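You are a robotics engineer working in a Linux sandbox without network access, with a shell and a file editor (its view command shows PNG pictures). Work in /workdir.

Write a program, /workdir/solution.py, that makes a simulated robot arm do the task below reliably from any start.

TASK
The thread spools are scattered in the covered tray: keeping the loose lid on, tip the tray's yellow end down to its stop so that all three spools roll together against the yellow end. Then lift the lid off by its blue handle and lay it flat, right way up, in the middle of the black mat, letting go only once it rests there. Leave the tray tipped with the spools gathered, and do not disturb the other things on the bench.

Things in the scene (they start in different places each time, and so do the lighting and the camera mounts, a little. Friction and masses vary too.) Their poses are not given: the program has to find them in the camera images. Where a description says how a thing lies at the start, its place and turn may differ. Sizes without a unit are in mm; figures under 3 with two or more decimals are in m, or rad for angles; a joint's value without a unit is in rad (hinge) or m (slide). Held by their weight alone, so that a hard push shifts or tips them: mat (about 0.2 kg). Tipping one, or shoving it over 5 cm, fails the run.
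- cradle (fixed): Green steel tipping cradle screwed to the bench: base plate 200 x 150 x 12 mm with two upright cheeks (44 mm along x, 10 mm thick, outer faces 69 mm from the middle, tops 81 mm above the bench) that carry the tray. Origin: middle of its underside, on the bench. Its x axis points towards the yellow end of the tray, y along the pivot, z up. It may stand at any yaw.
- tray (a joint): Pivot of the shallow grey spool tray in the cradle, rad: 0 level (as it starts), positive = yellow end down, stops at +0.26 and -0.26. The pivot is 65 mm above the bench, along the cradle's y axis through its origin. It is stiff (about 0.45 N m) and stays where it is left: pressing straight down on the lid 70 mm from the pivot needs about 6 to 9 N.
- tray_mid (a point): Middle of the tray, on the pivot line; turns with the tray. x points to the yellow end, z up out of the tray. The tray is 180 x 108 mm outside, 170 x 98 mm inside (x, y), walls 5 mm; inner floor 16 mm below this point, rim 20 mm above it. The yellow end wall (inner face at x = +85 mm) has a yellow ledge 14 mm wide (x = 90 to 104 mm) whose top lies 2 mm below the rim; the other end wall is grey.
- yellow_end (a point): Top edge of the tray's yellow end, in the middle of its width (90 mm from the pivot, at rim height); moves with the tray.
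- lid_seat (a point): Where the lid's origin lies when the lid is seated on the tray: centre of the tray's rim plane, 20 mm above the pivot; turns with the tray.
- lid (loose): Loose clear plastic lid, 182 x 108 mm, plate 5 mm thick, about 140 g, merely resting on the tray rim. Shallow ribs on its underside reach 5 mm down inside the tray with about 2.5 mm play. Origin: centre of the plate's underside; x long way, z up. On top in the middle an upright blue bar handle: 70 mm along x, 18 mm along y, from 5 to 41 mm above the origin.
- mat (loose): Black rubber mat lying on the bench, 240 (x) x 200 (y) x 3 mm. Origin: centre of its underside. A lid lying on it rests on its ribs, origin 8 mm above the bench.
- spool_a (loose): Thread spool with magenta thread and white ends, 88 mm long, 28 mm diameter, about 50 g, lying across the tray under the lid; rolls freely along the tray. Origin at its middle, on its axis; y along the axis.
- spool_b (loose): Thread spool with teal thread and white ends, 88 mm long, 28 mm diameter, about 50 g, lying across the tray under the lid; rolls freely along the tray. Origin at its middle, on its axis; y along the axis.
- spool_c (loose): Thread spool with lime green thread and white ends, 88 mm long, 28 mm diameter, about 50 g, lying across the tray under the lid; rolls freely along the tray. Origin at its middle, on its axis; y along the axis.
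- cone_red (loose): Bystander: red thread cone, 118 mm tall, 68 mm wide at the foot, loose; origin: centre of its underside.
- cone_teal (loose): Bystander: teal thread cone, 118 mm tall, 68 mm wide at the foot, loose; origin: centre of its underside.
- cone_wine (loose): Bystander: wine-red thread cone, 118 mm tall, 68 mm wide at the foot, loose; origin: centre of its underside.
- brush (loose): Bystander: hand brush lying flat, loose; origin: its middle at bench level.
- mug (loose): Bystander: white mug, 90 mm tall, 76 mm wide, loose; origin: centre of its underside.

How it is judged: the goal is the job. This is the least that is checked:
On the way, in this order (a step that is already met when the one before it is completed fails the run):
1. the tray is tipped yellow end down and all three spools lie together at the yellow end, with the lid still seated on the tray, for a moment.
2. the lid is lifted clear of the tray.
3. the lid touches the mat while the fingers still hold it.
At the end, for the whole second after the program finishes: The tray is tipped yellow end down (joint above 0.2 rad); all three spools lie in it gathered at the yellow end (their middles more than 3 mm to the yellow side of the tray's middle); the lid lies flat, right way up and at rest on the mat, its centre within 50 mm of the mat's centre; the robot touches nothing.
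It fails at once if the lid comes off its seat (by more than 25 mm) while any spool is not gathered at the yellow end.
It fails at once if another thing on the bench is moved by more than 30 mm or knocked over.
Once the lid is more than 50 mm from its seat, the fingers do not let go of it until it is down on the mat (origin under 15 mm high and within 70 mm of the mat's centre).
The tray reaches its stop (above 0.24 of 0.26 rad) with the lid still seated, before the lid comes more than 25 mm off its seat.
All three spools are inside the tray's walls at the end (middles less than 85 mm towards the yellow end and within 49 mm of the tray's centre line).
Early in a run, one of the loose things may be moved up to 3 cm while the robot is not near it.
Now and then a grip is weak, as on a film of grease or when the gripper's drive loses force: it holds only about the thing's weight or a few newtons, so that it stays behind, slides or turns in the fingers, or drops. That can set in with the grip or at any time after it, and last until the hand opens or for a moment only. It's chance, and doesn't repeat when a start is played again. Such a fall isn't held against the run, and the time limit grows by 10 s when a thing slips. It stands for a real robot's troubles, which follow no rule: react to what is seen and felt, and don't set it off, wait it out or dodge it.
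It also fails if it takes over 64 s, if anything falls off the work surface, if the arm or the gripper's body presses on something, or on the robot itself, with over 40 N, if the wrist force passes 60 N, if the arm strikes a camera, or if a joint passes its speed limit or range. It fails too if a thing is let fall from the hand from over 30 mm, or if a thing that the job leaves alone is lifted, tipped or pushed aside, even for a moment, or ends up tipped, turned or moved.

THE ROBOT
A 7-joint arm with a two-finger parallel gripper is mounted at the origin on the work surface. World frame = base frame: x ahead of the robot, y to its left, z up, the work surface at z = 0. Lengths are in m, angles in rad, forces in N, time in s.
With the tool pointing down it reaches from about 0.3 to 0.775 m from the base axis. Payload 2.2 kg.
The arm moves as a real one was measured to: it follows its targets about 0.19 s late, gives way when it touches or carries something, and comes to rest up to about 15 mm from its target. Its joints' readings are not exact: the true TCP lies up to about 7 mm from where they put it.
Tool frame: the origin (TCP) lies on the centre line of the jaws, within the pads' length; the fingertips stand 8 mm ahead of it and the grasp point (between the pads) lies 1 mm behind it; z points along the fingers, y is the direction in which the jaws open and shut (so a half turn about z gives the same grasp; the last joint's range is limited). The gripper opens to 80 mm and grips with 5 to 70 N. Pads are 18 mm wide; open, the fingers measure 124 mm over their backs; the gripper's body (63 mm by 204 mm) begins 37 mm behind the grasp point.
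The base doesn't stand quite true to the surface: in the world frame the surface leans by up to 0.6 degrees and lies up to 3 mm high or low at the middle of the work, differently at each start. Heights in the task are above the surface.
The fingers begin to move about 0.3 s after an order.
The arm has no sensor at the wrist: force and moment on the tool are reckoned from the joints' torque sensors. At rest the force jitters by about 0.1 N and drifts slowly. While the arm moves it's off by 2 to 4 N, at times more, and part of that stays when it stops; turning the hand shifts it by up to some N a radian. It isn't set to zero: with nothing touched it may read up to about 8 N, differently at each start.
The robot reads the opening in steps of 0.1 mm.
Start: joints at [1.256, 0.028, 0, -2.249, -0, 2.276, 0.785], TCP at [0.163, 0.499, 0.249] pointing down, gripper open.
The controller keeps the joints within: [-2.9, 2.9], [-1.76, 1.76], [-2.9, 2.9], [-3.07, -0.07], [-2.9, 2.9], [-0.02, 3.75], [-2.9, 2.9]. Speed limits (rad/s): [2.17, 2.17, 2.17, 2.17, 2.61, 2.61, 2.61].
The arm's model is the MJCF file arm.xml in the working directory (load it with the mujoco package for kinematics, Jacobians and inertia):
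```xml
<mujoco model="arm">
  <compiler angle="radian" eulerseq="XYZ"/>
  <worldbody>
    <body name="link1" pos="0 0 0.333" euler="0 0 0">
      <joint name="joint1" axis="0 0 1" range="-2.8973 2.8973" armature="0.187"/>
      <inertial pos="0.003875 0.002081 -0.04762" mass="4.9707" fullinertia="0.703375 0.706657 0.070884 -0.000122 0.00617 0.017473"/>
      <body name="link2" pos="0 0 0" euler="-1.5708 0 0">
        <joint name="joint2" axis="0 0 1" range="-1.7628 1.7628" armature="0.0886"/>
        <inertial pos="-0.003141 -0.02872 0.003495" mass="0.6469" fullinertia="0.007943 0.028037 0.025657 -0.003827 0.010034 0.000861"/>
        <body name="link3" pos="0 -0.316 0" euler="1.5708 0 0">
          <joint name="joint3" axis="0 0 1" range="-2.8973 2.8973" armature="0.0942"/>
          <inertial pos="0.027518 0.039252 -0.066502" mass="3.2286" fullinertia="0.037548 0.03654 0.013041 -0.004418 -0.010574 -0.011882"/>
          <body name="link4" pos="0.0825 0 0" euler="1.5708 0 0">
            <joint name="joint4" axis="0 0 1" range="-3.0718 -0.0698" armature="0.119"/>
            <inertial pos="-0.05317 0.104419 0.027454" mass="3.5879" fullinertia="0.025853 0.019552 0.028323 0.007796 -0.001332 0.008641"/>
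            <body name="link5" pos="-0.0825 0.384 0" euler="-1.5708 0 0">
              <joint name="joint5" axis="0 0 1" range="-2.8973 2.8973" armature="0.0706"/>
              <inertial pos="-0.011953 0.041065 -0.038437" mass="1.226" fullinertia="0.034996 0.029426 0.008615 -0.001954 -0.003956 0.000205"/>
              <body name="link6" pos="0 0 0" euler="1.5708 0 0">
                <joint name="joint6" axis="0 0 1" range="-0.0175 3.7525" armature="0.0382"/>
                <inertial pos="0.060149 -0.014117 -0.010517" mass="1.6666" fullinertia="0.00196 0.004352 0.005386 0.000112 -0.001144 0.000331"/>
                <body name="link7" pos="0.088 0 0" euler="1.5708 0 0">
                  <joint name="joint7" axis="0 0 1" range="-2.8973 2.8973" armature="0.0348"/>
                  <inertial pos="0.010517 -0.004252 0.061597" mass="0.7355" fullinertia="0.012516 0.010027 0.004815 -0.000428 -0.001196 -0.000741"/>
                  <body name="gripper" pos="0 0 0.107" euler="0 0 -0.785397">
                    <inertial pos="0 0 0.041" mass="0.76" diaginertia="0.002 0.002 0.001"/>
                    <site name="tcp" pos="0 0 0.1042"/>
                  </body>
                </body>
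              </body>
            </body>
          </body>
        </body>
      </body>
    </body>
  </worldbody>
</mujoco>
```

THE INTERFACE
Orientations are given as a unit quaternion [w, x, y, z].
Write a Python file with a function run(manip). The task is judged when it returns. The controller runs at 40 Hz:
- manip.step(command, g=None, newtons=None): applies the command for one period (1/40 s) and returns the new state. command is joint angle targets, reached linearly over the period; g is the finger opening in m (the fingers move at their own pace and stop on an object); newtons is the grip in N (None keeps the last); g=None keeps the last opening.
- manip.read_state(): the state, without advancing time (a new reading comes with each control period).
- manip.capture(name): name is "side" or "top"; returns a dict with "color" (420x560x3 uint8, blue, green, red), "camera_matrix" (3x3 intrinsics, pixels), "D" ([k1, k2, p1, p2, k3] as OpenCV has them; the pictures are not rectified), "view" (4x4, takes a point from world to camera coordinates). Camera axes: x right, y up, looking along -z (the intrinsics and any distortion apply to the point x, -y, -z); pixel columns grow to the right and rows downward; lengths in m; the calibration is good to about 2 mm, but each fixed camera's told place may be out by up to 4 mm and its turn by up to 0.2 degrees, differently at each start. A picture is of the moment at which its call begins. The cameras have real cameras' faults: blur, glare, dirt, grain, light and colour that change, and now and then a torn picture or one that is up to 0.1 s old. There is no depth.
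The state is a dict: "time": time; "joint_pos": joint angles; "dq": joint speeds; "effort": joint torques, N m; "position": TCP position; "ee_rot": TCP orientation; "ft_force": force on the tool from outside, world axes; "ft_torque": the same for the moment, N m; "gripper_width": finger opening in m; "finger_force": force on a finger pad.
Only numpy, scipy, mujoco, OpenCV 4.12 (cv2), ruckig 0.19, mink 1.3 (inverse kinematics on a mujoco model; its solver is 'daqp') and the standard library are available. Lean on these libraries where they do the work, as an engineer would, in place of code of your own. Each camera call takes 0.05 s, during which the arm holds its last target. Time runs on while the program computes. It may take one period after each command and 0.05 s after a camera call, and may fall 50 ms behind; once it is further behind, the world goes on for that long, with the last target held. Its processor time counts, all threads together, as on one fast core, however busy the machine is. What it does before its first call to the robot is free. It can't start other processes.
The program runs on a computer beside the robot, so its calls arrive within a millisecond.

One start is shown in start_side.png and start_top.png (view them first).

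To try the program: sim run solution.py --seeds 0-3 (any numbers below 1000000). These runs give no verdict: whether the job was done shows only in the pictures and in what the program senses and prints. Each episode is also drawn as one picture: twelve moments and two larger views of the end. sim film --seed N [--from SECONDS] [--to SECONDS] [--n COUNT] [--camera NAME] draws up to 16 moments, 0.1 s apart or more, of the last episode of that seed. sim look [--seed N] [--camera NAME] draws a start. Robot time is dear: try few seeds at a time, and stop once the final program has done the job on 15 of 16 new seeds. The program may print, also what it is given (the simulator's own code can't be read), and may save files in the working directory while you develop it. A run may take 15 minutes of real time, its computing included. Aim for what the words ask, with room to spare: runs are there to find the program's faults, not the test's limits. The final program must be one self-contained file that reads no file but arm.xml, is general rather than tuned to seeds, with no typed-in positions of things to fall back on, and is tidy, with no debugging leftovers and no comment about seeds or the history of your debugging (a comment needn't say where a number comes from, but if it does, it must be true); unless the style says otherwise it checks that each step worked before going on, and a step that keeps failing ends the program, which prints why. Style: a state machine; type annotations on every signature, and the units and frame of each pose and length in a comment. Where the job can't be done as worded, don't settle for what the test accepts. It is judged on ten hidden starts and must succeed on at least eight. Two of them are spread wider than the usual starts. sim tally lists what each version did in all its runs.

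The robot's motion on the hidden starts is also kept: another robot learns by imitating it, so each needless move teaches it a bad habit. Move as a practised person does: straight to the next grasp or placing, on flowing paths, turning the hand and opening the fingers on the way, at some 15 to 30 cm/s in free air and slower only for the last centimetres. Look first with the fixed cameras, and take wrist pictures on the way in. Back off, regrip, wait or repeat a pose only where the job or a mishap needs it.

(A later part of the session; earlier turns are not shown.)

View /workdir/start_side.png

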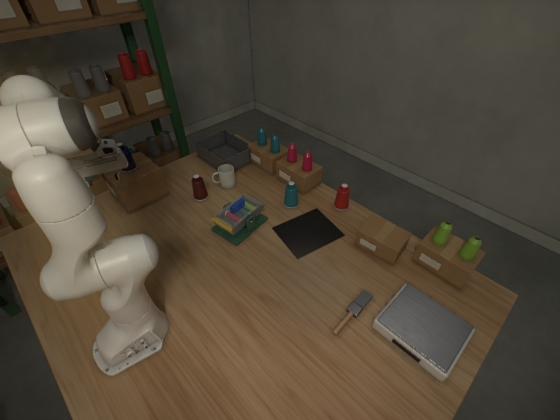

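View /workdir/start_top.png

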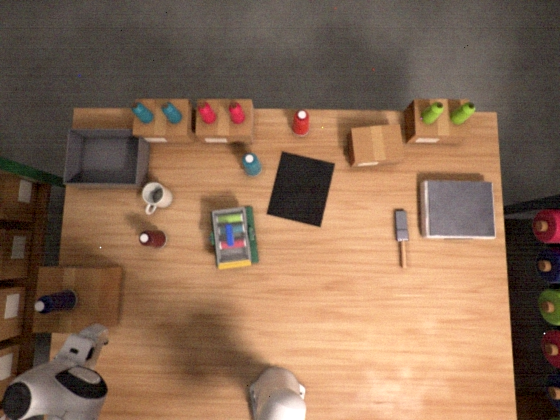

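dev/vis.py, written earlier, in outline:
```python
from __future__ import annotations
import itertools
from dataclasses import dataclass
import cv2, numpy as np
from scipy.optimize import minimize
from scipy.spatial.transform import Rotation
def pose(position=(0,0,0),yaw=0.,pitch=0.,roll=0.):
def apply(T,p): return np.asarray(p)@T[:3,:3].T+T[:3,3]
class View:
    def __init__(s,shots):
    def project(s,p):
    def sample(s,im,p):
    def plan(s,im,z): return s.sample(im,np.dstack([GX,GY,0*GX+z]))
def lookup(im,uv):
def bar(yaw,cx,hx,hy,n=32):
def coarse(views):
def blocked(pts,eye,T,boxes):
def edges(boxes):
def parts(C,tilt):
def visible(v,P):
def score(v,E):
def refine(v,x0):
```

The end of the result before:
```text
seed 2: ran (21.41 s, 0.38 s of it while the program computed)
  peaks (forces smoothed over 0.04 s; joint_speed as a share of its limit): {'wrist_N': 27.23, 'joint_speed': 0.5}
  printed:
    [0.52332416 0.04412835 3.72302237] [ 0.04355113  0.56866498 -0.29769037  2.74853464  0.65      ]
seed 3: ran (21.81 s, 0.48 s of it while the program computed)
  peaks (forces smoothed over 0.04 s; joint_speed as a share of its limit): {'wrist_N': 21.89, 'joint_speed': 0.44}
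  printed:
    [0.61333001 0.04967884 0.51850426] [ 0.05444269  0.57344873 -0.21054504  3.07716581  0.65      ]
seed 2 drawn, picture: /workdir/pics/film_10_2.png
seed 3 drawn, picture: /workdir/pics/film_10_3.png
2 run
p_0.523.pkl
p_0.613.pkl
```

View /workdir/pics/film_10_3.png

```bash
cd /workdir; cat > dev/pl.py <<'E'
import pickle,sys,numpy as np
sys.path.insert(0,'dev')
from vis import *
np.set_printoptions(precision=1,suppress=True,linewidth=220,floatmode='fixed')
log,caps,x,m=pickle.load(open(sys.argv[1],'rb'))
for i,(tag,p,q,s) in enumerate(log):
    if i%(3 if tag in('close','open') else 8): continue
    R=Rotation.from_quat(s['ee_rot'],scalar_first=True)*Rotation.from_matrix(pose(p[:3],p[3],p[4],np.pi)[:3,:3]).inv()
    print(f"{s['time']:.2f} {tag:5}",p[:3]*1e3,(s['position']-p[:3])*1e3,np.degrees(R.as_rotvec()),s['ft_force'],f"{s['gripper_width']*1e3:.1f} {s['finger_force']:.1f}",np.round((s['joint_pos']-q)*1e3).astype(int))
E
python dev/pl.py logs/p_0.613.pkl
```

```bash
cd /workdir; python dev/pl.py logs/p_0.523.pkl
```

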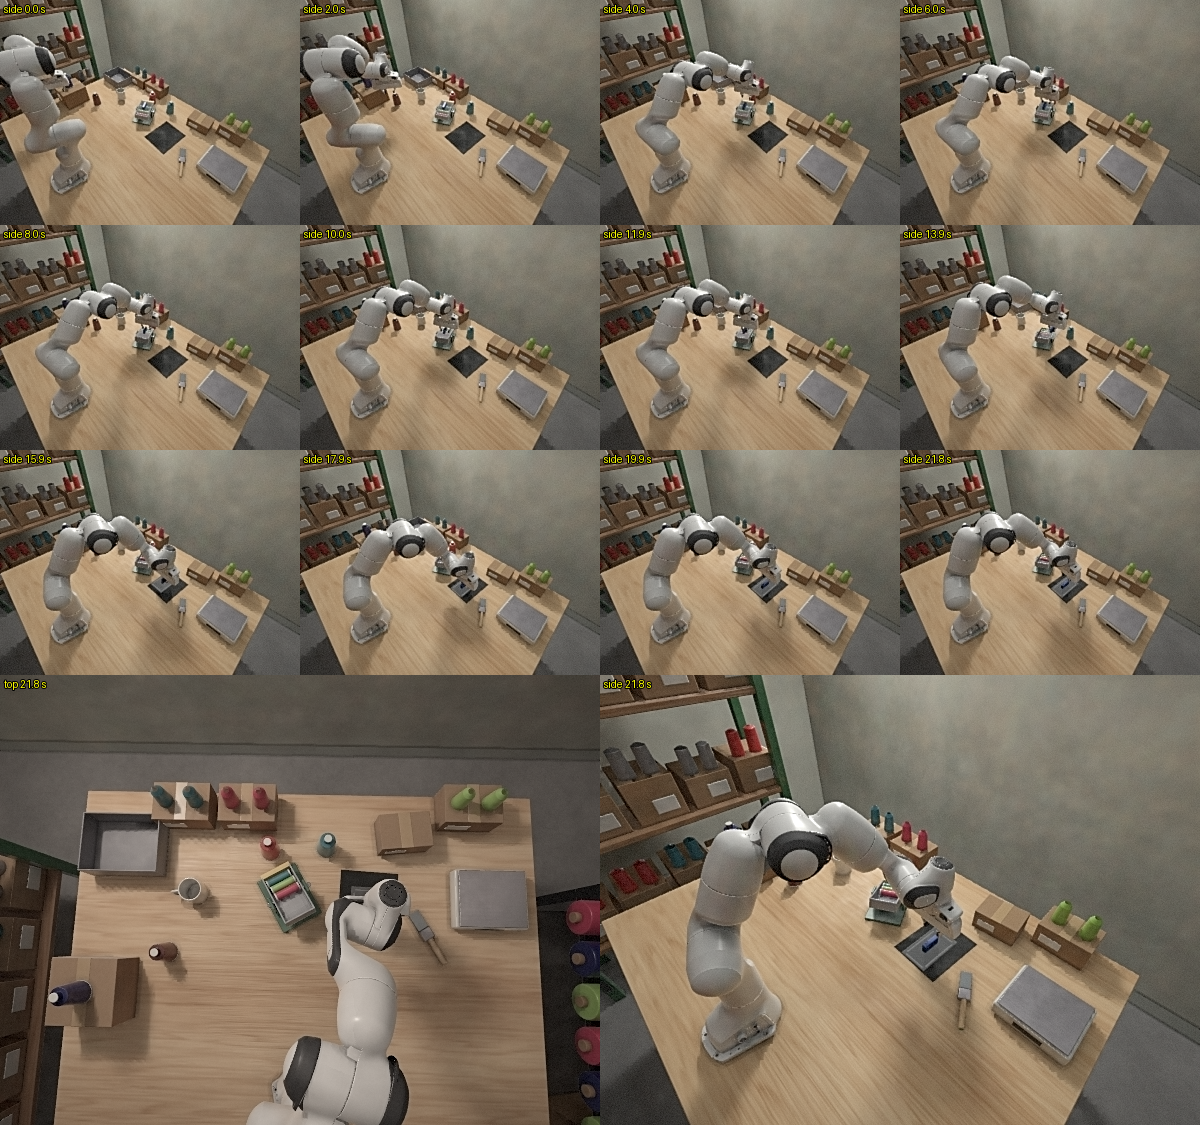

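```text
0.81 go    [162.4 498.7 247.4] [-0.0  0.0  0.0] [-0.2  0.1  0.0] [1.8 0.9 2.2] 80.5 0.0 [ 0  2  0  3  0 -5  0]
1.01 go    [165.6 496.0 247.1] [-3.4  2.2 -0.3] [-0.2  0.1  0.3] [2.4 1.0 1.8] 80.5 0.0 [ 7  5  0  7  0 -6  3]
1.21 go    [181.5 483.1 245.6] [-17.2  12.8  -0.5] [-0.2  0.1  1.3] [-0.0  0.0  1.5] 72.0 0.0 [39 20  0 24  0 -8 17]
1.41 go    [215.3 455.7 242.5] [-33.9  29.5  -2.0] [-0.2  0.1  2.1] [ 1.4  1.5 -0.2] 52.8 0.0 [ 83  43   0  50   1 -10  46]
1.61 go    [267.1 413.7 237.7] [-48.2  45.4  -3.0] [-0.2  0.2  3.3] [-1.7  0.6 -0.1] 50.1 0.0 [128  51  -1  56   4 -10  67]
1.81 go    [333.5 359.8 231.5] [-58.7  55.8  -1.1] [0.2 0.2 4.3] [ 1.5 -1.3 -1.0] 50.0 0.0 [164  22  -3  25  12  -2  78]
2.01 go    [408.2 299.1 224.6] [-66.2  58.6   2.7] [ 1.0 -0.2  4.8] [ 1.2  1.2 -1.2] 50.0 0.0 [177 -41  -6 -47  20  19  74]
2.21 go    [484.0 237.5 217.6] [-72.5  53.3   6.3] [ 1.6 -1.2  4.9] [ 0.6  0.7 -1.1] 50.0 0.0 [ 162 -119   -7 -146   21   58   55]
2.41 go    [553.1 181.4 211.1] [-70.9  47.4   8.0] [ 1.6 -1.8  4.5] [ 2.5 -0.4 -0.2] 50.0 0.0 [ 129 -160   -8 -212   20   91   33]
2.61 go    [609.0 136.0 206.0] [-60.8  38.2   7.1] [ 1.3 -1.8  3.5] [2.1 0.7 0.9] 50.0 0.0 [  91 -163   -8 -234   17  106   16]
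2.81 go    [647.4 104.8 202.4] [-44.9  25.5   3.9] [ 1.0 -1.5  2.2] [ 2.2 -2.9  0.6] 50.0 0.0 [  56 -137   -8 -212   15  103    7]
3.01 go    [667.5  88.5 200.5] [-27.0  12.7  -0.0] [ 0.8 -1.1  0.7] [ 2.4 -1.4 -0.9] 50.0 0.0 [  28  -91   -8 -152   15   81    5]
3.21 go    [673.1  84.0 200.0] [-11.3   3.6  -3.5] [ 0.7 -0.7 -0.3] [ 2.8 -1.3  1.0] 50.0 0.0 [ 11 -41  -8 -79  15  52   5]
3.41 down  [673.3  83.9 198.6] [-3.8  1.5 -3.6] [ 0.6 -0.6 -0.6] [ 0.0 -1.5 -0.4] 50.0 0.0 [  6 -16  -8 -37  15  33   5]
3.61 down  [673.3  83.9 183.2] [-2.9  1.7 10.7] [ 0.6 -0.5 -0.6] [ 0.4 -0.9  0.4] 50.0 0.0 [  6 -28  -8 -20  16   2   3]
3.81 down  [673.3  83.9 153.5] [-5.0  1.4 28.2] [ 0.4  0.4 -0.6] [1.2 0.3 1.7] 50.0 0.0 [  7 -49  -8  -5  18 -49   0]
4.01 down  [673.3  83.9 126.2] [-3.9  1.6 26.9] [ 0.4  0.7 -0.5] [3.0 0.0 0.9] 50.0 0.0 [  7 -44  -8   1  18 -56  -3]
4.21 down  [673.3  83.9 115.3] [-3.6  1.8  7.4] [ 0.3  0.9 -0.3] [1.9 0.4 1.4] 50.0 0.0 [  8 -13  -8   1  17 -29  -5]
4.41 h     [673.3  83.9 115.0] [-4.0  1.8 -4.6] [ 0.3  1.1 -0.3] [-0.2 -1.5  0.9] 50.0 0.0 [  8   6  -8   1  17 -13  -5]
4.61 h     [673.3  83.9 115.0] [-3.7  1.8 -4.6] [ 0.3  1.0 -0.3] [-0.4 -1.5  2.0] 50.0 0.0 [  8   7  -8   1  17 -11  -5]
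4.81 h     [673.3  83.9 115.0] [-3.7  1.8 -4.6] [ 0.3  1.0 -0.3] [-0.6 -1.2  2.1] 50.0 0.0 [  8   7  -8   1  17 -11  -5]
5.01 h     [673.3  83.9 115.0] [-3.7  1.8 -4.6] [ 0.3  1.0 -0.3] [-0.8 -1.2  1.9] 50.0 0.0 [  8   7  -8   1  17 -11  -5]
5.21 press [673.3  83.9 111.2] [-3.6  1.9 -0.8] [ 0.3  1.0 -0.3] [-0.7 -1.1  1.8] 50.0 0.0 [  8   1  -8   1  17 -17  -5]
5.41 press [673.3  83.9 105.2] [-3.4  1.9  4.8] [ 0.4  0.9 -0.3] [-0.4 -1.3  1.9] 50.0 0.0 [  8  -9  -8   1  17 -24  -6]
5.61 press [673.3  83.9  99.2] [-3.3  2.0  6.3] [ 0.4  0.9 -0.2] [ 2.1 -0.8  1.2] 50.0 0.0 [  8 -11  -8   1  18 -26  -6]
5.81 press [673.3  83.9  93.2] [-3.2  2.0  8.5] [ 0.4  0.8 -0.2] [ 2.0 -0.3  6.6] 50.0 2.4 [  8 -15  -8   0  18 -28  -7]
6.01 press [673.3  83.9  87.2] [-3.2  2.0 14.4] [ 0.4  0.8 -0.2] [1.1 0.0 8.1] 50.0 3.2 [  8 -25  -8  -1  18 -37  -8]
6.21 press [673.3  83.9  81.2] [-2.7  2.2 18.4] [ 0.4  0.7 -0.2] [1.5 1.0 9.4] 50.0 3.5 [  8 -32  -7  -3  18 -40  -8]
6.41 press [673.3  83.9  75.2] [-1.4  3.0 19.6] [ 0.5  0.3 -0.1] [2.4 2.0 9.9] 50.0 3.7 [  8 -35  -7  -5  19 -34  -9]
6.61 press [673.3  83.9  69.2] [-0.3  3.7 19.9] [ 0.6 -0.0 -0.0] [ 3.7  3.4 10.8] 50.0 3.8 [  8 -36  -6  -7  19 -27  -9]
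6.81 press [673.3  83.9  63.2] [ 0.5  4.0 22.1] [ 0.6 -0.2  0.1] [ 1.3  2.9 14.7] 50.0 5.7 [  8 -40  -6  -9  18 -25 -10]
7.01 press [673.3  83.9  57.2] [ 0.4  4.0 28.0] [ 0.6 -0.2  0.1] [ 0.6  2.8 16.7] 50.0 6.6 [  9 -51  -6 -12  18 -33 -11]
7.21 press [673.3  83.9  51.2] [ 0.5  4.0 33.8] [ 0.5 -0.3  0.1] [ 0.7  2.9 19.8] 50.0 8.0 [  9 -62  -5 -15  18 -41 -11]
7.41 press [673.3  83.9  45.2] [ 1.4  3.9 39.4] [ 0.5 -0.5  0.2] [-0.3  2.6 21.7] 50.0 9.4 [  9 -72  -5 -18  16 -45 -11]
7.61 h2    [673.3  83.9  43.7] [ 2.7  3.9 40.4] [ 0.4 -0.7  0.2] [-0.2  1.7 23.0] 50.0 10.3 [  9 -72  -5 -16  14 -43 -10]
7.81 h2    [673.3  83.9  43.7] [ 2.8  3.9 40.4] [ 0.4 -0.7  0.1] [-0.9  1.9 23.4] 50.0 10.3 [  9 -72  -5 -15  14 -43  -9]
8.11 up    [673.3  83.9  43.9] [ 2.8  3.9 40.3] [ 0.4 -0.7  0.1] [-0.7  1.9 23.4] 50.0 10.3 [  9 -72  -5 -15  14 -43  -9]
8.31 up    [674.3  84.5  53.3] [ 1.9  3.3 30.9] [ 0.7 -1.2  0.1] [-1.4  1.7 22.4] 50.0 9.7 [  7 -62  -5 -26  16 -13 -11]
8.51 up    [676.8  85.9  76.3] [-0.5  2.0  8.3] [ 1.2 -2.2  0.1] [ 0.7  1.0 11.1] 50.0 4.9 [  3 -40  -5 -55  20  56 -13]
8.71 up    [678.8  87.0  94.0] [-2.6  0.6 -8.5] [ 1.3 -1.8  0.1] [1.9 0.9 0.8] 50.0 0.1 [  1 -16  -5 -58  21  78 -15]
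9.01 slide [679.0  87.1  96.6] [-2.1 -0.4 -3.7] [ 1.0 -0.6  0.1] [ 2.5  0.4 -0.9] 50.0 0.0 [  0 -10  -5 -29  19  34 -15]
9.21 slide [673.2  83.9  97.6] [ 3.8  2.8 -3.9] [ 1.1 -0.8  0.1] [ 1.4  0.7 -1.0] 50.0 0.0 [  3   8  -5   2  22  25 -15]
9.41 slide [656.2  74.2 100.7] [19.1 11.5 -8.1] [ 1.4 -1.4  0.2] [ 2.5  0.6 -1.0] 50.0 0.0 [ 12  60  -5  81  27   7 -13]
9.61 slide [636.1  62.7 104.2] [ 26.9  15.7 -14.9] [ 1.3 -1.2  0.3] [ 3.1  0.3 -0.2] 50.0 0.1 [ 18  96  -5 126  28  -5 -11]
9.81 slide [624.4  56.0 106.3] [ 21.3  10.7 -11.8] [ 1.0 -0.6  0.1] [ 4.1  0.9 -0.4] 50.0 0.5 [ 13  77  -5 100  24 -11 -10]
10.01 h3    [622.9  55.2 106.6] [ 8.7  4.0 -7.7] [ 0.7  0.3 -0.1] [2.7 0.0 1.4] 50.0 0.0 [  6  41  -5  49  19 -12 -10]
10.21 h3    [622.9  55.2 106.6] [ 4.0  2.9 -6.4] [ 0.6  0.6 -0.1] [2.8 0.0 0.1] 50.0 0.0 [  6  28  -5  31  18 -12 -10]
10.41 h3    [622.9  55.2 106.6] [ 3.5  2.8 -6.6] [ 0.6  0.6 -0.1] [ 2.9 -0.4 -0.2] 50.0 0.1 [  6  27  -5  30  18 -12 -10]
10.71 close [622.9  55.2 106.6] [ 3.4  2.8 -6.6] [ 0.6  0.6 -0.1] [ 2.7 -0.4  0.0] 50.0 0.1 [  6  27  -5  30  18 -12 -10]
10.78 close [622.9  55.2 106.6] [ 3.4  2.8 -6.6] [ 0.6  0.6 -0.1] [ 2.7 -0.4 -0.1] 50.0 0.1 [  6  27  -5  30  18 -12 -10]
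10.86 close [622.9  55.2 106.6] [ 3.4  2.8 -6.6] [ 0.6  0.6 -0.1] [ 2.8 -0.4 -0.2] 50.0 0.1 [  6  27  -5  30  18 -12 -10]
10.93 close [622.9  55.2 106.6] [ 3.4  2.8 -6.6] [ 0.6  0.6 -0.1] [ 2.8 -0.3 -0.1] 50.0 0.1 [  6  27  -5  30  18 -12 -10]
11.01 close [622.9  55.2 106.6] [ 3.4  2.8 -6.6] [ 0.6  0.6 -0.1] [ 2.8 -0.5 -0.2] 47.8 0.0 [  6  27  -5  30  18 -12 -10]
11.08 close [622.9  55.2 106.6] [ 3.4  2.8 -6.7] [ 0.6  0.6 -0.1] [ 2.8 -0.4 -0.2] 41.5 0.0 [  6  27  -5  29  18 -12 -10]
11.16 close [622.9  55.2 106.6] [ 3.3  2.8 -6.7] [ 0.6  0.7 -0.1] [ 2.7 -0.5 -0.2] 34.3 0.0 [  6  27  -5  29  18 -12 -10]
11.23 close [622.9  55.2 106.6] [ 3.2  2.8 -6.8] [ 0.6  0.7 -0.1] [ 2.6 -0.7 -0.1] 26.8 0.0 [  6  27  -5  29  18 -12 -10]
11.31 close [622.9  55.2 106.6] [ 3.1  2.7 -6.8] [ 0.5  0.7 -0.1] [ 3.1 -1.3 -0.7] 19.3 0.3 [  6  27  -5  29  17 -12 -10]
11.38 close [622.9  55.2 106.6] [ 3.3  2.7 -6.5] [ 0.5  0.6 -0.1] [ 2.5 -0.3 -1.0] 18.1 24.3 [  6  27  -5  29  17 -12 -10]
11.46 close [622.9  55.2 106.6] [ 3.2  2.7 -6.6] [ 0.5  0.7 -0.1] [ 2.7 -0.1 -1.0] 18.1 24.4 [  6  27  -5  29  17 -12 -10]
11.53 close [622.9  55.2 106.6] [ 3.2  2.7 -6.6] [ 0.5  0.7 -0.1] [ 2.5 -0.1 -1.0] 18.1 24.4 [  6  27  -5  29  17 -12 -10]
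11.61 close [622.9  55.2 106.6] [ 3.2  2.7 -6.6] [ 0.5  0.7 -0.1] [ 2.6  0.0 -0.9] 18.1 24.4 [  6  27  -5  29  17 -12 -10]
11.68 close [622.9  55.2 106.6] [ 3.2  2.7 -6.6] [ 0.5  0.7 -0.1] [ 2.5 -0.0 -1.1] 18.1 24.4 [  6  27  -5  29  17 -12 -10]
11.76 close [622.9  55.2 106.6] [ 3.2  2.7 -6.6] [ 0.5  0.7 -0.1] [ 2.5 -0.0 -1.0] 18.1 24.4 [  6  27  -5  29  17 -12 -10]
11.83 close [622.9  55.2 106.6] [ 3.2  2.7 -6.6] [ 0.5  0.7 -0.1] [ 2.5 -0.1 -1.0] 18.1 24.4 [  6  27  -5  29  17 -12 -10]
11.91 lift  [622.9  55.2 106.6] [ 3.2  2.7 -6.6] [ 0.5  0.7 -0.1] [ 2.6 -0.0 -1.1] 18.1 24.4 [  6  27  -5  29  17 -11 -10]
12.11 lift  [624.5  56.0 113.3] [  1.7   1.8 -13.2] [ 0.5  0.6 -0.1] [ 2.6 -0.0 -1.4] 18.1 24.4 [ 4 33 -5 21 16  3 -9]
12.31 lift  [629.0  58.6 132.9] [ -1.9  -0.7 -30.2] [ 0.6  0.4 -0.1] [ 1.8 -0.8 -3.8] 18.1 24.3 [ 1 47 -5 -6 12 48 -6]
12.51 lift  [634.4  61.7 156.1] [ -3.3  -3.4 -37.0] [ 0.5 -0.2 -0.2] [ 0.2  0.2 -4.7] 18.1 24.3 [ -3  43  -5 -32   8  80  -4]
12.71 lift  [637.5  63.5 169.6] [ -1.1  -2.9 -24.6] [ 0.4 -0.4 -0.2] [ 0.8 -2.2 -2.9] 18.1 24.3 [ -3  25  -5 -27   6  61  -2]
12.91 carry [637.9  63.7 171.3] [  1.5  -1.0 -11.0] [ 0.3 -0.6 -0.1] [ 1.1  0.2 -2.6] 18.1 24.3 [  0  12  -4 -11   6  35  -2]
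13.11 carry [637.1  60.3 171.3] [ 2.5  2.6 -9.7] [ 0.2 -0.4  0.3] [ 1.4  0.0 -3.9] 18.1 24.3 [ 6 16 -4  0  4 25 -3]
13.31 carry [633.9  46.8 171.2] [ 5.7 15.1 -9.7] [-0.1  0.2  1.8] [ 1.2  1.5 -3.5] 18.0 24.3 [27 37 -4 35 -1 -2 -8]
13.51 carry [627.8  20.6 171.1] [ 10.3  28.2 -10.5] [-0.8  1.7  3.6] [ 3.1  2.7 -1.1] 18.0 24.3 [ 51  69  -4  88 -12 -49 -13]
13.71 carry [618.9 -17.0 170.9] [ 15.3  35.5 -11.1] [-1.4  2.7  5.2] [ 2.4  0.8 -2.5] 18.0 24.3 [ 69  87  -4 118 -26 -77 -15]
13.91 carry [608.4 -61.8 170.7] [ 18.2  38.9 -11.1] [-1.6  3.2  6.1] [ 1.2  0.8 -2.2] 18.0 24.3 [ 78  89  -4 120 -35 -86 -15]
14.11 carry [ 597.5 -108.1  170.5] [ 18.0  38.3 -10.8] [-1.3  3.5  6.4] [ 2.4  0.7 -1.5] 18.0 24.3 [ 79  78  -4 104 -36 -83 -16]
14.31 carry [ 587.7 -149.9  170.3] [ 15.2  32.9 -10.5] [-0.9  3.4  5.9] [ 2.0 -0.2 -2.9] 18.1 24.3 [ 70  62  -4  80 -34 -72 -16]
14.51 carry [ 580.1 -182.2  170.1] [ 11.0  23.9 -10.3] [-0.6  3.1  4.8] [ 0.5  1.4 -1.6] 18.1 24.3 [ 53  48  -4  57 -31 -57 -15]
14.71 carry [ 575.5 -202.0  170.0] [  6.6  13.2 -10.2] [-0.4  2.5  3.4] [ 0.7  0.7 -2.2] 18.1 24.3 [ 33  39  -4  41 -26 -41 -13]
14.91 carry [ 573.6 -209.8  170.0] [  3.3   3.4 -10.3] [-0.3  2.0  2.0] [ 1.0 -0.6 -1.6] 18.1 24.3 [ 15  34  -4  32 -22 -28  -9]
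15.11 lower [ 573.4 -210.5  169.9] [  1.8  -1.5 -10.2] [-0.3  1.6  1.2] [ 0.9 -1.6 -2.3] 18.1 24.3 [  6  33  -4  28 -19 -20  -5]
15.31 lower [ 573.4 -210.5  158.1] [ 1.7 -1.5  1.3] [-0.4  1.6  1.0] [ 0.9 -1.1 -1.7] 18.1 24.3 [  6  12  -4  30 -19 -41  -3]
15.51 lower [ 573.4 -210.5  123.2] [-0.9 -0.5 28.8] [-0.4  1.3  1.0] [ 3.1 -1.7 -0.9] 18.1 24.3 [  6 -48  -4  17 -19 -83  -2]
15.71 lower [ 573.4 -210.5   82.0] [-3.9  0.9 39.6] [-0.4  1.1  1.0] [ 4.5 -0.8 -0.2] 18.0 24.3 [  6 -83  -4  -9 -18 -90  -2]
15.91 lower [ 573.4 -210.5   58.1] [-6.6  2.2 19.6] [-0.3  1.3  1.1] [ 2.2 -1.5 -0.8] 18.0 24.3 [  6 -52  -4 -21 -18 -50  -1]
16.11 h4    [ 573.4 -210.5   55.0] [-9.4  3.4 -5.2] [-0.2  1.5  1.1] [ 1.2 -1.6 -2.8] 18.0 24.3 [  6  -4  -4 -18 -18  -9  -1]
16.31 h4    [ 573.4 -210.5   55.0] [-7.3  2.6 -7.5] [-0.2  1.4  1.1] [ 1.0 -1.7 -0.7] 18.1 24.3 [  6   5  -4 -10 -18  -6   0]
16.51 h4    [ 573.4 -210.5   55.0] [-5.3  1.9 -5.9] [-0.3  1.2  1.1] [ 0.4 -1.8 -1.1] 18.0 24.3 [  6   5  -4  -6 -18  -6   0]
16.71 set   [ 573.4 -210.5   50.5] [-5.2  1.8 -1.3] [-0.3  1.1  1.0] [ 0.1 -1.7 -1.3] 18.0 24.3 [  6  -4  -4  -8 -18 -13   0]
16.91 set   [ 573.4 -210.5   44.5] [-5.8  2.1  3.1] [-0.3  1.3  1.1] [-0.0 -0.9 -0.1] 18.0 24.3 [  6 -15  -4 -12 -18 -22   0]
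17.11 set   [ 573.4 -210.5   38.5] [-6.8  2.5  3.5] [-0.3  1.3  1.1] [ 2.4 -0.8  1.0] 18.1 24.3 [  6 -18  -4 -15 -18 -23   0]
17.31 set   [ 573.4 -210.5   32.5] [-7.7  2.8  2.8] [-0.2  1.4  1.1] [2.9 0.5 0.8] 18.0 24.3 [  6 -18  -4 -18 -18 -21   0]
17.51 set   [ 573.4 -210.5   26.5] [-7.7  2.9  2.9] [-0.2  1.4  1.1] [ 2.1 -0.2 -0.2] 18.0 24.3 [  6 -19  -4 -19 -18 -21   0]
17.71 set   [ 573.4 -210.5   20.5] [-7.7  2.9  3.2] [-0.2  1.4  1.1] [1.5 0.2 1.6] 18.0 24.3 [  6 -19  -4 -19 -18 -21   0]
17.91 set   [ 573.4 -210.5   14.5] [-6.8  2.4  7.6] [-0.3  1.2  1.0] [-0.2  0.6  5.2] 17.9 24.9 [  6 -28  -4 -22 -18 -24   1]
18.06 open  [ 573.4 -210.5   11.5] [-6.8  2.4 10.5] [-0.3  1.2  0.9] [-0.9  0.5  7.7] 17.9 24.9 [  6 -35  -4 -24 -17 -29   1]
18.13 open  [ 573.4 -210.5   11.5] [-6.9  2.4 10.5] [-0.3  1.2  0.9] [-0.9  0.4  8.3] 17.9 24.9 [  6 -35  -4 -24 -17 -29   1]
18.21 open  [ 573.4 -210.5   11.5] [-6.9  2.4 10.5] [-0.3  1.2  0.9] [-0.9  0.5  8.5] 17.9 24.9 [  6 -35  -4 -24 -17 -29   1]
18.28 open  [ 573.4 -210.5   11.5] [-6.9  2.4 10.5] [-0.3  1.2  0.9] [-0.9  0.4  8.4] 17.9 24.9 [  6 -35  -4 -24 -17 -29   1]
18.36 open  [ 573.4 -210.5   11.5] [-6.7  2.4  9.9] [-0.3  1.1  0.9] [3.3 0.3 2.9] 20.0 0.2 [  6 -33  -4 -24 -17 -27   1]
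18.43 open  [ 573.4 -210.5   11.5] [-5.9  4.4  9.7] [-0.1  1.1  0.9] [-5.4  4.9 14.0] 26.2 6.9 [  6 -33  -1 -24 -16 -26   2]
18.51 open  [ 573.4 -210.5   11.5] [-5.0  7.1  9.8] [-0.0  1.0  0.9] [-3.7  4.4 13.7] 33.6 6.9 [  6 -33   3 -24 -15 -26   6]
18.58 open  [ 573.4 -210.5   11.5] [-4.0  9.7  9.8] [0.1 1.0 0.9] [-3.4  5.9 12.1] 40.9 6.4 [  7 -33   6 -24 -15 -26   9]
18.66 open  [ 573.4 -210.5   11.5] [-3.2 11.8  9.9] [0.2 0.9 0.9] [-4.3  7.3 12.5] 47.5 6.6 [  9 -33   8 -24 -15 -26  11]
18.73 open  [ 573.4 -210.5   11.5] [-3.0 12.6  9.9] [0.2 0.9 0.9] [-4.0  7.5 12.5] 49.4 6.5 [ 10 -34   8 -24 -15 -26  13]
18.81 open  [ 573.4 -210.5   11.5] [-2.9 12.7  9.9] [0.2 0.9 0.9] [-3.0  7.6 11.9] 49.8 6.3 [ 10 -34   8 -24 -15 -26  13]
18.88 open  [ 573.4 -210.5   11.5] [-2.9 12.7  9.9] [0.2 0.9 0.9] [-3.3  7.8 12.1] 49.8 6.4 [ 10 -34   8 -24 -14 -26  13]
18.96 open  [ 573.4 -210.5   11.5] [-2.9 12.7 10.0] [0.2 0.9 0.9] [-3.5  7.8 12.2] 50.0 6.5 [ 10 -34   8 -24 -14 -26  13]
19.11 away  [ 573.4 -210.5   12.4] [-2.9 12.7  9.1] [0.2 0.9 0.9] [-3.4  7.7 12.1] 50.0 6.4 [ 10 -32   8 -23 -14 -25  13]
19.31 away  [ 573.4 -210.5   27.8] [-2.8 12.7 -6.2] [0.2 0.9 0.9] [-0.0  4.0  5.8] 50.0 3.1 [ 10   4   8 -11 -14  -2  13]
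19.51 away  [ 573.4 -210.5   61.5] [ -1.0   6.9 -36.5] [-0.1  0.5  0.5] [ 1.9 -0.9 -2.9] 50.0 0.0 [  7  76   4  15 -14  53  13]
19.71 away  [ 573.4 -210.5   95.2] [  4.1   0.9 -46.0] [-0.4 -0.2  0.1] [ 1.8 -0.3 -1.3] 50.0 0.0 [  2 104   2  27 -14  82  13]
19.91 away  [ 573.4 -210.5  110.6] [  8.5  -1.0 -23.4] [-0.6 -0.4  0.1] [2.6 0.5 0.7] 50.0 0.0 [  2  63   2  29 -14  44  13]
20.11 end   [ 573.4 -210.5  111.5] [ 8.1 -1.0 -4.5] [-0.7 -0.6  0.1] [ 1.3 -1.1 -0.8] 50.0 0.0 [  2  23   2  22 -14  15  13]
20.31 end   [ 573.4 -210.5  111.5] [ 5.4 -0.0 -5.3] [-0.6 -0.3  0.1] [-0.2 -1.7 -0.3] 50.0 0.0 [  2  20   2  14 -14  15  13]
```

```text
0.71 go    [162.4 498.7 247.4] [0.0 0.0 0.0] [-0.2  0.1  0.0] [-0.1 -0.5 -4.9] 80.5 0.0 [ 0  2  0  3  0 -5  0]
0.91 go    [164.3 495.6 247.1] [-2.1  2.6 -0.3] [-0.3  0.1  0.2] [-0.2 -0.5 -4.9] 80.5 0.0 [ 5  8  0 11  0 -9  1]
1.11 go    [173.7 480.2 245.6] [-10.6  15.3  -1.2] [-0.9  0.3  1.3] [-1.8 -1.2 -2.5] 72.0 0.0 [ 29  40   0  50   0 -27   7]
1.31 go    [193.8 447.7 242.5] [-19.9  35.6  -3.8] [-1.8  0.7  2.2] [-1.8  1.1 -3.8] 52.8 0.0 [ 63  93   0 110  -1 -52  24]
1.51 go    [224.5 397.7 237.7] [-27.1  55.1  -4.0] [-2.3  1.1  3.0] [-1.4 -0.6 -5.7] 50.1 0.0 [104 131   0 152  -3 -65  52]
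1.71 go    [263.9 333.8 231.5] [-31.3  68.2  -2.1] [-2.6  1.4  4.0] [-2.4  0.9 -6.1] 50.0 0.0 [149 140  -3 158 -10 -70  84]
1.91 go    [308.3 261.7 224.6] [-32.9  73.0  -0.3] [-2.6  1.7  4.7] [-0.9 -0.0 -3.3] 50.0 0.0 [188 111  -6 127 -27 -68 120]
2.11 go    [353.3 188.7 217.6] [-33.3  69.4   1.0] [-2.5  1.8  5.0] [-2.0 -1.0 -5.7] 50.0 0.0 [203  50  -9  67 -51 -64 147]
2.31 go    [394.3 122.0 211.1] [-33.2  60.5   2.2] [-1.9  1.8  4.6] [-1.7 -0.0 -4.3] 50.0 0.0 [181 -17  -9   3 -58 -57 139]
2.51 go    [427.5  68.1 206.0] [-33.2  46.3   4.9] [-1.3  1.3  3.7] [-0.7 -1.3 -6.4] 50.0 0.0 [135 -71  -9 -50 -56 -43 109]
2.71 go    [450.3  31.1 202.4] [-29.6  30.7   4.4] [-1.0  1.0  2.5] [-0.6 -2.6 -3.2] 50.0 0.0 [ 87 -81  -9 -69 -47 -27  74]
2.91 go    [462.3  11.8 200.5] [-19.9  15.8   2.1] [-0.8  1.0  1.2] [-1.4 -1.4 -6.8] 50.0 0.0 [ 47 -54  -9 -50 -37 -18  48]
3.11 go    [465.6   6.4 200.0] [-10.6   4.0  -1.1] [-0.7  1.0  0.2] [-0.5 -2.8 -4.9] 50.0 0.0 [ 19 -22  -9 -23 -30 -15  31]
3.31 down  [465.7   6.2 198.6] [-6.4  0.4 -1.2] [-0.6  1.1 -0.2] [-0.3 -2.6 -3.8] 50.0 0.0 [ 11 -10  -9  -9 -28 -18  29]
3.51 down  [465.7   6.2 183.2] [-5.6  0.3 13.1] [-0.6  1.0 -0.2] [ 0.0 -3.4 -3.0] 50.0 0.0 [  8 -42  -9  -1 -39 -57  40]
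3.71 down  [465.7   6.2 153.5] [-3.3 -0.6 30.8] [-0.4  0.7 -0.3] [-0.3 -2.6 -2.6] 50.0 0.0 [   0  -86   -9    5  -56 -101   54]
3.91 down  [465.7   6.2 126.2] [-3.4 -2.0 29.0] [-0.3  0.7 -0.4] [-0.7 -1.2 -2.8] 50.0 0.0 [ -9 -88  -6  -4 -65 -93  59]
4.11 down  [465.7   6.2 115.3] [-4.7 -2.6 10.3] [-0.3  1.0 -0.4] [ 1.0 -2.6 -3.1] 50.0 0.0 [ -8 -39  -5  -8 -48 -47  43]
4.31 h     [465.7   6.2 115.0] [-6.4 -2.5 -3.2] [-0.4  1.3 -0.3] [ 0.4 -1.7 -3.3] 50.0 0.0 [ -4  -2  -5  -8 -32 -16  28]
4.51 h     [465.7   6.2 115.0] [-5.3 -2.5 -3.2] [-0.4  1.2 -0.3] [ 1.0 -0.6 -2.7] 50.0 0.0 [ -4   0  -5  -5 -31 -15  27]
4.71 h     [465.7   6.2 115.0] [-4.7 -2.5 -2.8] [-0.4  1.2 -0.3] [ 1.1 -0.8 -2.3] 50.0 0.0 [ -4   0  -5  -4 -30 -15  27]
4.91 h     [465.7   6.2 115.0] [-4.7 -2.5 -2.8] [-0.4  1.1 -0.3] [ 1.2 -0.8 -2.3] 50.0 0.0 [ -4   0  -5  -4 -30 -15  27]
5.11 press [465.7   6.2 111.2] [-4.7 -2.5  1.0] [-0.4  1.1 -0.3] [ 1.3 -0.9 -2.3] 50.0 0.0 [ -5 -11  -5  -5 -39 -25  34]
5.31 press [465.7   6.2 105.2] [-4.6 -2.4  5.8] [-0.2  1.1 -0.3] [ 0.7 -0.8 -1.9] 50.0 0.0 [ -7 -26  -5  -7 -43 -35  38]
5.51 press [465.7   6.2  99.2] [-5.2 -2.3  6.3] [-0.2  1.0 -0.3] [-1.1 -1.3 -2.3] 50.0 0.0 [ -7 -29  -5 -10 -45 -35  39]
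5.71 press [465.7   6.2  93.2] [-5.1 -2.4  7.2] [-0.2  0.8 -0.3] [-2.4 -2.1  3.2] 50.0 2.8 [ -8 -32  -5 -13 -47 -31  41]
5.91 press [465.7   6.2  87.2] [-4.0 -2.5 13.0] [-0.1  0.4 -0.4] [-3.4 -1.8  4.5] 50.0 3.2 [ -9 -48  -5 -17 -49 -36  43]
6.11 press [465.7   6.2  81.2] [-4.1 -2.9 15.5] [-0.0  0.2 -0.4] [-2.8 -1.3  4.0] 50.0 3.4 [-11 -56  -5 -21 -51 -37  44]
6.31 press [465.7   6.2  75.2] [-5.2 -3.6 15.2] [ 0.0  0.3 -0.5] [-1.3 -4.5  2.9] 50.0 3.6 [-13 -57  -5 -25 -53 -35  45]
6.51 press [465.7   6.2  69.2] [-6.1 -4.1 14.8] [ 0.0  0.3 -0.6] [-4.4 -4.6  2.0] 50.0 3.4 [-14 -58  -5 -28 -54 -34  47]
6.71 press [465.7   6.2  63.2] [-6.0 -4.3 18.3] [ 0.2  0.1 -0.7] [-10.2  -4.0  10.8] 50.0 8.6 [-16 -69  -5 -33 -56 -38  50]
6.91 press [465.7   6.2  57.2] [-5.9 -4.3 24.3] [ 0.5 -0.1 -0.8] [-11.8  -3.7  13.9] 50.0 10.3 [-19 -88  -5 -40 -58 -46  53]
7.11 h2    [465.7   6.2  52.7] [-6.0 -4.3 28.6] [ 0.7 -0.5 -0.9] [-14.3  -4.3  19.0] 50.0 12.7 [ -19 -102   -5  -48  -51  -45   48]
7.31 h2    [465.7   6.2  52.7] [-6.1 -4.3 28.5] [ 0.7 -0.8 -0.9] [-15.0  -3.9  20.1] 50.0 13.1 [ -16 -101   -5  -49  -32  -39   31]
7.51 h2    [465.7   6.2  52.7] [-6.1 -4.3 28.5] [ 0.7 -0.9 -0.9] [-15.1  -3.7  19.8] 50.0 13.0 [ -15 -101   -5  -49  -31  -38   30]
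7.81 up    [465.4   6.1  54.9] [-5.8 -4.2 26.3] [ 0.7 -0.7 -0.9] [-15.1  -3.6  19.8] 50.0 13.0 [-15 -94  -5 -46 -33 -36  32]
8.01 up    [463.5   4.8  69.6] [-3.9 -3.0 11.7] [ 0.2  0.0 -0.8] [-13.9  -3.2  18.0] 50.0 11.9 [ -9 -45  -5 -23 -39 -21  41]
8.21 up    [461.1   3.2  88.7] [-1.4 -1.7 -7.0] [-0.4  1.0 -0.7] [-6.5 -2.0  2.9] 50.0 3.8 [ -1  19  -5   4 -34   2  39]
8.41 up    [460.1   2.6  96.5] [  0.2  -1.2 -13.5] [-0.7  1.2 -0.4] [-1.4 -1.5 -4.6] 50.0 0.0 [  2  43  -5  15 -29  11  32]
8.71 slide [461.5   3.5  96.9] [ 2.0 -2.0 -7.8] [-0.7  0.5 -0.3] [-1.6 -3.1 -6.3] 50.0 0.0 [  1  28  -5  11 -29  12  29]
8.91 slide [472.8  10.9  98.9] [-9.1 -9.3 -9.6] [-1.1  1.0 -0.4] [-1.1 -3.7 -6.8] 50.0 0.0 [-13  12  -4 -18 -38  16  23]
9.11 slide [492.1  23.6 102.5] [-20.8 -16.4  -8.5] [-1.5  1.2 -0.3] [-2.3 -1.9 -5.8] 50.0 0.0 [-26 -15  -3 -56 -43  22  12]
9.31 slide [508.5  34.4 105.5] [-20.0 -14.3  -2.4] [-1.5  0.5  0.2] [-1.9 -2.8 -5.9] 50.0 0.0 [-20 -33  -2 -64 -35  24   2]
9.51 slide [514.0  38.0 106.5] [-10.1  -7.3   0.1] [-1.2 -0.2  0.7] [-2.2 -3.7 -4.5] 50.0 0.0 [ -7 -21  -2 -37 -26  20  -1]
9.71 h3    [514.1  38.1 106.6] [-4.0 -4.2 -1.1] [-1.1 -0.4  0.8] [-2.1 -2.5 -3.3] 50.0 0.0 [ -3  -5  -2 -18 -23  19  -1]
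9.91 h3    [514.1  38.1 106.6] [-3.6 -4.2 -2.0] [-1.1 -0.3  0.8] [-2.4 -2.3 -3.8] 50.0 0.0 [ -3  -2  -2 -15 -22  19  -1]
10.11 h3    [514.1  38.1 106.6] [-3.6 -4.2 -2.0] [-1.1 -0.3  0.8] [-2.4 -2.3 -3.9] 50.0 0.0 [ -3  -2  -2 -15 -22  20  -1]
10.31 close [514.1  38.1 106.6] [-3.6 -4.2 -2.0] [-1.1 -0.3  0.8] [-2.3 -2.3 -3.9] 50.0 0.0 [ -3  -2  -2 -15 -22  19  -1]
10.38 close [514.1  38.1 106.6] [-3.6 -4.2 -2.0] [-1.1 -0.3  0.8] [-2.3 -2.1 -3.8] 50.0 0.0 [ -3  -2  -2 -15 -22  19  -1]
10.46 close [514.1  38.1 106.6] [-3.6 -4.2 -2.0] [-1.1 -0.3  0.8] [-2.3 -2.3 -4.0] 50.0 0.0 [ -3  -2  -2 -15 -22  19  -1]
10.53 close [514.1  38.1 106.6] [-3.6 -4.2 -2.0] [-1.1 -0.3  0.8] [-2.4 -2.4 -3.9] 50.0 0.0 [ -3  -2  -2 -15 -22  19  -1]
10.61 close [514.1  38.1 106.6] [-3.6 -4.2 -2.0] [-1.1 -0.3  0.8] [-2.3 -2.4 -3.9] 47.8 0.0 [ -3  -2  -2 -15 -22  20  -1]
10.68 close [514.1  38.1 106.6] [-3.6 -4.2 -2.0] [-1.1 -0.3  0.8] [-2.4 -2.3 -4.0] 41.5 0.0 [ -3  -2  -2 -15 -22  19  -1]
10.76 close [514.1  38.1 106.6] [-3.6 -4.2 -2.0] [-1.1 -0.3  0.8] [-2.3 -2.2 -4.0] 34.3 0.0 [ -3  -2  -2 -15 -22  19  -1]
10.83 close [514.1  38.1 106.6] [-3.6 -4.2 -2.0] [-1.1 -0.3  0.8] [-2.3 -2.4 -3.9] 26.8 0.0 [ -3  -2  -2 -15 -22  19  -1]
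10.91 close [514.1  38.1 106.6] [-3.6 -4.2 -2.0] [-1.1 -0.3  0.8] [-2.3 -2.5 -4.0] 19.3 0.0 [ -3  -2  -2 -15 -22  19  -1]
10.98 close [514.1  38.1 106.6] [-3.5 -4.2 -2.0] [-1.1 -0.3  0.8] [-2.4 -2.8 -3.6] 17.9 25.0 [ -3  -2  -2 -15 -22  19  -1]
11.06 close [514.1  38.1 106.6] [-3.5 -4.2 -2.0] [-1.1 -0.3  0.7] [-2.3 -2.9 -3.6] 17.9 25.0 [ -3  -2  -2 -15 -22  19  -1]
11.13 close [514.1  38.1 106.6] [-3.5 -4.2 -2.0] [-1.1 -0.3  0.7] [-2.2 -2.9 -3.5] 17.9 25.0 [ -3  -2  -2 -15 -22  19  -1]
11.21 close [514.1  38.1 106.6] [-3.5 -4.2 -2.0] [-1.1 -0.3  0.7] [-2.3 -2.9 -3.4] 17.9 25.0 [ -3  -2  -2 -15 -22  19  -1]
11.28 close [514.1  38.1 106.6] [-3.5 -4.2 -2.0] [-1.1 -0.3  0.7] [-2.3 -2.7 -3.4] 17.9 25.0 [ -3  -2  -2 -15 -22  19  -1]
11.36 close [514.1  38.1 106.6] [-3.5 -4.2 -2.0] [-1.1 -0.3  0.7] [-2.3 -2.9 -3.5] 17.9 25.0 [ -3  -2  -2 -15 -22  19  -1]
11.43 close [514.1  38.1 106.6] [-3.5 -4.2 -2.0] [-1.1 -0.3  0.7] [-2.3 -2.7 -3.4] 17.9 25.0 [ -3  -2  -2 -15 -22  19  -1]
11.61 lift  [513.7  37.8 108.3] [-3.1 -3.9 -3.7] [-1.1 -0.3  0.7] [-2.4 -2.8 -3.4] 17.9 25.0 [ -1   4  -2 -13 -15  22  -6]
11.81 lift  [510.7  35.8 121.8] [ -0.1  -1.8 -17.2] [-1.0 -0.2  0.6] [-1.8 -3.3 -3.8] 17.9 25.0 [ 11  48  -2   7  33  45 -43]
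12.01 lift  [505.5  32.4 145.0] [  5.5   3.6 -35.3] [-0.7  0.0  0.4] [-0.3 -3.0 -7.0] 17.9 25.0 [ 28 110  -2  33  81  75 -71]
12.21 lift  [501.2  29.6 164.6] [ 11.6   6.1 -33.6] [-0.3  0.0  0.4] [-0.0 -2.6 -9.0] 17.9 25.0 [ 28 116  -2  45  67  70 -55]
12.41 lift  [499.7  28.6 171.2] [  9.5   3.2 -17.4] [-0.1 -0.2  0.3] [-0.2 -2.6 -7.2] 17.9 25.0 [ 15  67  -2  31  38  39 -34]
12.61 carry [499.9  27.7 171.3] [ 5.1  3.0 -8.4] [ 0.0 -0.3  0.4] [-0.2 -2.9 -8.2] 17.9 25.0 [ 12  34  -2  14  28  24 -27]
12.81 carry [501.8  18.4 171.3] [ 1.4 11.3 -9.1] [ 0.2 -0.5  1.7] [-0.9 -2.6 -6.7] 17.9 25.0 [ 30  27  -2   3  45  30 -47]
13.01 carry [506.8  -5.2 171.2] [-3.5 25.4 -9.3] [ 0.4 -1.1  4.1] [-0.9 -0.9 -7.2] 17.9 25.0 [ 60  15  -2 -18  71  44 -83]
13.21 carry [515.0 -43.6 171.0] [-10.8  39.2  -8.4] [ 0.5 -1.7  6.6] [-2.0 -0.5 -7.2] 17.9 25.0 [  86  -12   -2  -55   91   63 -119]
13.41 carry [525.5 -93.3 170.8] [-15.8  50.0  -4.0] [ 0.6 -2.4  8.5] [-1.5 -2.3 -6.7] 17.9 25.0 [  98  -49   -2  -97   93   80 -141]
13.61 carry [ 537.1 -148.4  170.6] [-18.3  55.5  -1.9] [ 0.4 -2.8  9.5] [-0.3 -0.2 -7.4] 17.9 25.0 [  95  -77   -2 -135   78   97 -144]
13.81 carry [ 548.4 -201.7  170.4] [-18.8  54.5  -1.5] [ 0.1 -2.8  9.4] [-0.5 -1.4 -6.7] 17.9 25.0 [  81  -92   -2 -160   57  109 -133]
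14.01 carry [ 557.8 -246.4  170.2] [-17.3  46.9  -1.6] [-0.1 -2.5  8.1] [-2.8 -2.6 -8.3] 17.9 25.0 [  62  -93   -2 -163   38  108 -112]
14.21 carry [ 564.4 -277.6  170.1] [-14.1  34.3  -2.4] [-0.0 -2.0  5.9] [-1.4  0.1 -7.0] 17.9 25.0 [  40  -77   -2 -139   27   93  -85]
14.41 carry [ 567.8 -293.7  170.0] [-9.7 19.9 -4.0] [ 0.1 -1.4  3.4] [-1.0 -0.8 -5.2] 17.9 25.0 [ 21 -48  -2 -95  21  67 -56]
14.61 carry [ 568.7 -297.7  170.0] [-5.1  8.5 -5.8] [ 0.4 -0.9  1.4] [-1.0  0.3 -5.8] 17.9 25.0 [  8 -18  -2 -49  20  43 -32]
14.81 lower [ 568.7 -297.7  166.9] [-2.4  5.1 -3.7] [ 0.4 -0.7  0.6] [-1.9 -0.4 -7.5] 17.9 25.0 [  5  -9  -2 -28  19  27 -21]
15.01 lower [ 568.7 -297.7  143.0] [-2.8  5.3 17.1] [ 0.6 -0.5  0.4] [-2.2 -0.5 -5.1] 17.9 25.0 [  5 -43  -2 -20  19 -20 -18]
15.21 lower [ 568.7 -297.7  101.8] [-5.0  6.4 38.3] [1.0 0.4 0.4] [-2.9 -1.5 -4.7] 17.9 25.0 [  5 -83  -2 -20  19 -77 -17]
15.41 lower [ 568.7 -297.7   66.9] [-5.9  6.5 31.8] [1.0 0.6 0.3] [ 0.6 -1.4 -4.3] 17.9 25.0 [  5 -77  -2 -30  19 -64 -17]
15.61 lower [ 568.7 -297.7   55.1] [-8.5  7.5  4.6] [1.1 0.9 0.3] [-1.8 -0.5 -7.3] 17.9 25.0 [  5 -28  -2 -30  19 -21 -17]
15.81 h4    [ 568.7 -297.7   55.0] [-7.5  6.9 -8.4] [1.2 1.0 0.3] [-2.8 -1.2 -7.5] 17.9 25.0 [  5   3  -2 -17  19  -5 -17]
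16.01 h4    [ 568.7 -297.7   55.0] [-4.6  5.4 -6.2] [1.0 0.6 0.3] [-3.2 -1.0 -4.9] 17.9 25.0 [  5   3  -2 -10  19  -5 -17]
16.21 set   [ 568.7 -297.7   53.5] [-4.0  5.1 -4.2] [1.0 0.6 0.3] [-3.3 -0.6 -5.3] 17.9 25.0 [  5   0  -2  -9  19  -8 -17]
16.41 set   [ 568.7 -297.7   47.5] [-4.1  5.2  1.5] [1.0 0.6 0.3] [-3.1 -0.7 -5.3] 17.9 25.0 [  5 -12  -2 -12  19 -17 -17]
16.61 set   [ 568.7 -297.7   41.5] [-5.2  5.7  3.5] [1.0 0.8 0.3] [-2.5 -0.4 -4.5] 17.9 25.0 [  5 -18  -2 -16  19 -22 -17]
16.81 set   [ 568.7 -297.7   35.5] [-6.1  6.2  2.9] [1.1 0.8 0.3] [-2.0 -2.9 -6.0] 17.9 25.0 [  5 -19  -2 -20  19 -20 -17]
17.01 set   [ 568.7 -297.7   29.5] [-6.5  6.3  2.7] [1.1 0.8 0.3] [-1.5 -2.5 -6.7] 17.9 25.0 [  5 -19  -2 -21  19 -19 -17]
17.21 set   [ 568.7 -297.7   23.5] [-6.1  6.0  5.9] [1.0 0.7 0.2] [-3.8 -0.9 -3.4] 17.9 25.0 [  5 -26  -2 -23  19 -22 -17]
17.41 set   [ 568.7 -297.7   17.5] [-5.9  5.9 11.4] [1.0 0.7 0.2] [-5.0  0.7 -0.3] 17.9 25.0 [  5 -38  -2 -28  19 -28 -16]
17.61 set   [ 568.7 -297.7   11.5] [-5.8  6.0 17.0] [1.0 0.7 0.2] [-5.7  1.8  3.9] 17.9 25.1 [  5 -50  -2 -33  19 -35 -16]
17.66 open  [ 568.7 -297.7   11.5] [-5.8  6.0 17.0] [0.9 0.7 0.2] [-5.9  1.8  4.4] 17.9 25.1 [  5 -50  -2 -33  19 -35 -16]
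17.73 open  [ 568.7 -297.7   11.5] [-5.8  6.1 16.9] [0.9 0.7 0.2] [-5.7  2.3  5.0] 17.9 25.1 [  5 -50  -2 -33  18 -35 -15]
17.81 open  [ 568.7 -297.7   11.5] [-5.8  6.1 16.8] [0.9 0.7 0.2] [-6.5  2.3  5.6] 17.9 25.1 [  5 -50  -2 -33  18 -35 -15]
17.88 open  [ 568.7 -297.7   11.5] [-5.8  6.1 16.8] [0.9 0.7 0.2] [-6.4  2.1  5.4] 17.9 25.1 [  5 -50  -2 -33  18 -35 -15]
17.96 open  [ 568.7 -297.7   11.5] [-5.7  6.0 15.8] [0.9 0.6 0.2] [-2.1 -2.5 -3.9] 20.0 0.0 [  5 -48  -2 -32  18 -32 -15]
18.03 open  [ 568.7 -297.7   11.5] [-5.7  6.0 11.1] [0.9 0.6 0.2] [-0.7 -2.8 -3.4] 26.4 0.3 [  5 -37  -2 -29  18 -25 -15]
18.11 open  [ 568.7 -297.7   11.5] [-3.8  7.8 10.9] [0.9 0.5 0.2] [-2.8  3.9  6.8] 33.6 5.6 [  7 -35   0 -27  17 -24 -12]
18.18 open  [ 568.7 -297.7   11.5] [-2.4  9.4 11.0] [0.9 0.4 0.4] [-1.2  3.1  3.5] 41.0 3.6 [  9 -35   1 -25  17 -24 -11]
18.26 open  [ 568.7 -297.7   11.5] [-1.5 10.2 11.1] [0.9 0.4 0.4] [-1.0  3.3  3.8] 47.5 3.3 [ 10 -34   2 -24  17 -24 -11]
18.33 open  [ 568.7 -297.7   11.5] [-1.1 10.4 11.1] [0.9 0.4 0.4] [-1.3  3.4  3.5] 49.4 3.2 [ 10 -34   2 -23  17 -24 -11]
18.41 open  [ 568.7 -297.7   11.5] [-1.0 10.3 11.1] [0.9 0.4 0.4] [-1.8  3.7  4.1] 49.8 3.5 [ 10 -34   2 -23  17 -24 -11]
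18.48 open  [ 568.7 -297.7   11.5] [-1.0 10.4 11.1] [0.9 0.4 0.4] [-2.0  4.0  4.1] 50.0 3.5 [ 10 -34   2 -23  17 -24 -10]
18.56 open  [ 568.7 -297.7   11.5] [-1.0 10.4 11.1] [0.9 0.4 0.4] [-1.9  3.9  4.0] 50.0 3.5 [ 10 -34   2 -23  17 -24 -10]
18.81 away  [ 568.7 -297.7   17.3] [-1.0 10.4  5.3] [0.9 0.4 0.4] [-2.0  4.0  4.0] 50.0 3.4 [ 10 -21   2 -18  17 -16 -10]
19.01 away  [ 568.7 -297.7   43.2] [ -0.6  10.0 -20.3] [0.9 0.3 0.4] [-2.5  0.2 -3.5] 50.0 0.1 [ 10  36   2   2  17  22 -10]
19.21 away  [ 568.7 -297.7   79.8] [  2.7   4.7 -45.9] [ 0.5 -0.4  0.2] [-1.9 -0.6 -6.2] 50.0 0.0 [  6  95   1  23  17  75 -10]
19.41 away  [ 568.7 -297.7  105.7] [  7.6   1.3 -36.9] [ 0.3 -0.8  0.1] [-1.9 -2.7 -7.3] 50.0 0.0 [  5  84   1  29  17  64 -10]
19.61 away  [ 568.7 -297.7  111.5] [  9.8   0.4 -10.5] [ 0.2 -1.0  0.1] [-3.5 -1.6 -3.8] 50.0 0.0 [  5  36   1  27  17  23 -10]
19.81 end   [ 568.7 -297.7  111.5] [ 8.2  1.3 -3.9] [ 0.3 -1.0  0.2] [-1.5 -2.2 -5.6] 50.0 0.0 [  5  19   1  18  17  14 -10]
20.01 end   [ 568.7 -297.7  111.5] [ 5.9  2.4 -6.2] [ 0.4 -0.7  0.2] [-0.8 -1.7 -6.4] 50.0 0.0 [  5  19   1  12  17  14 -10]
```

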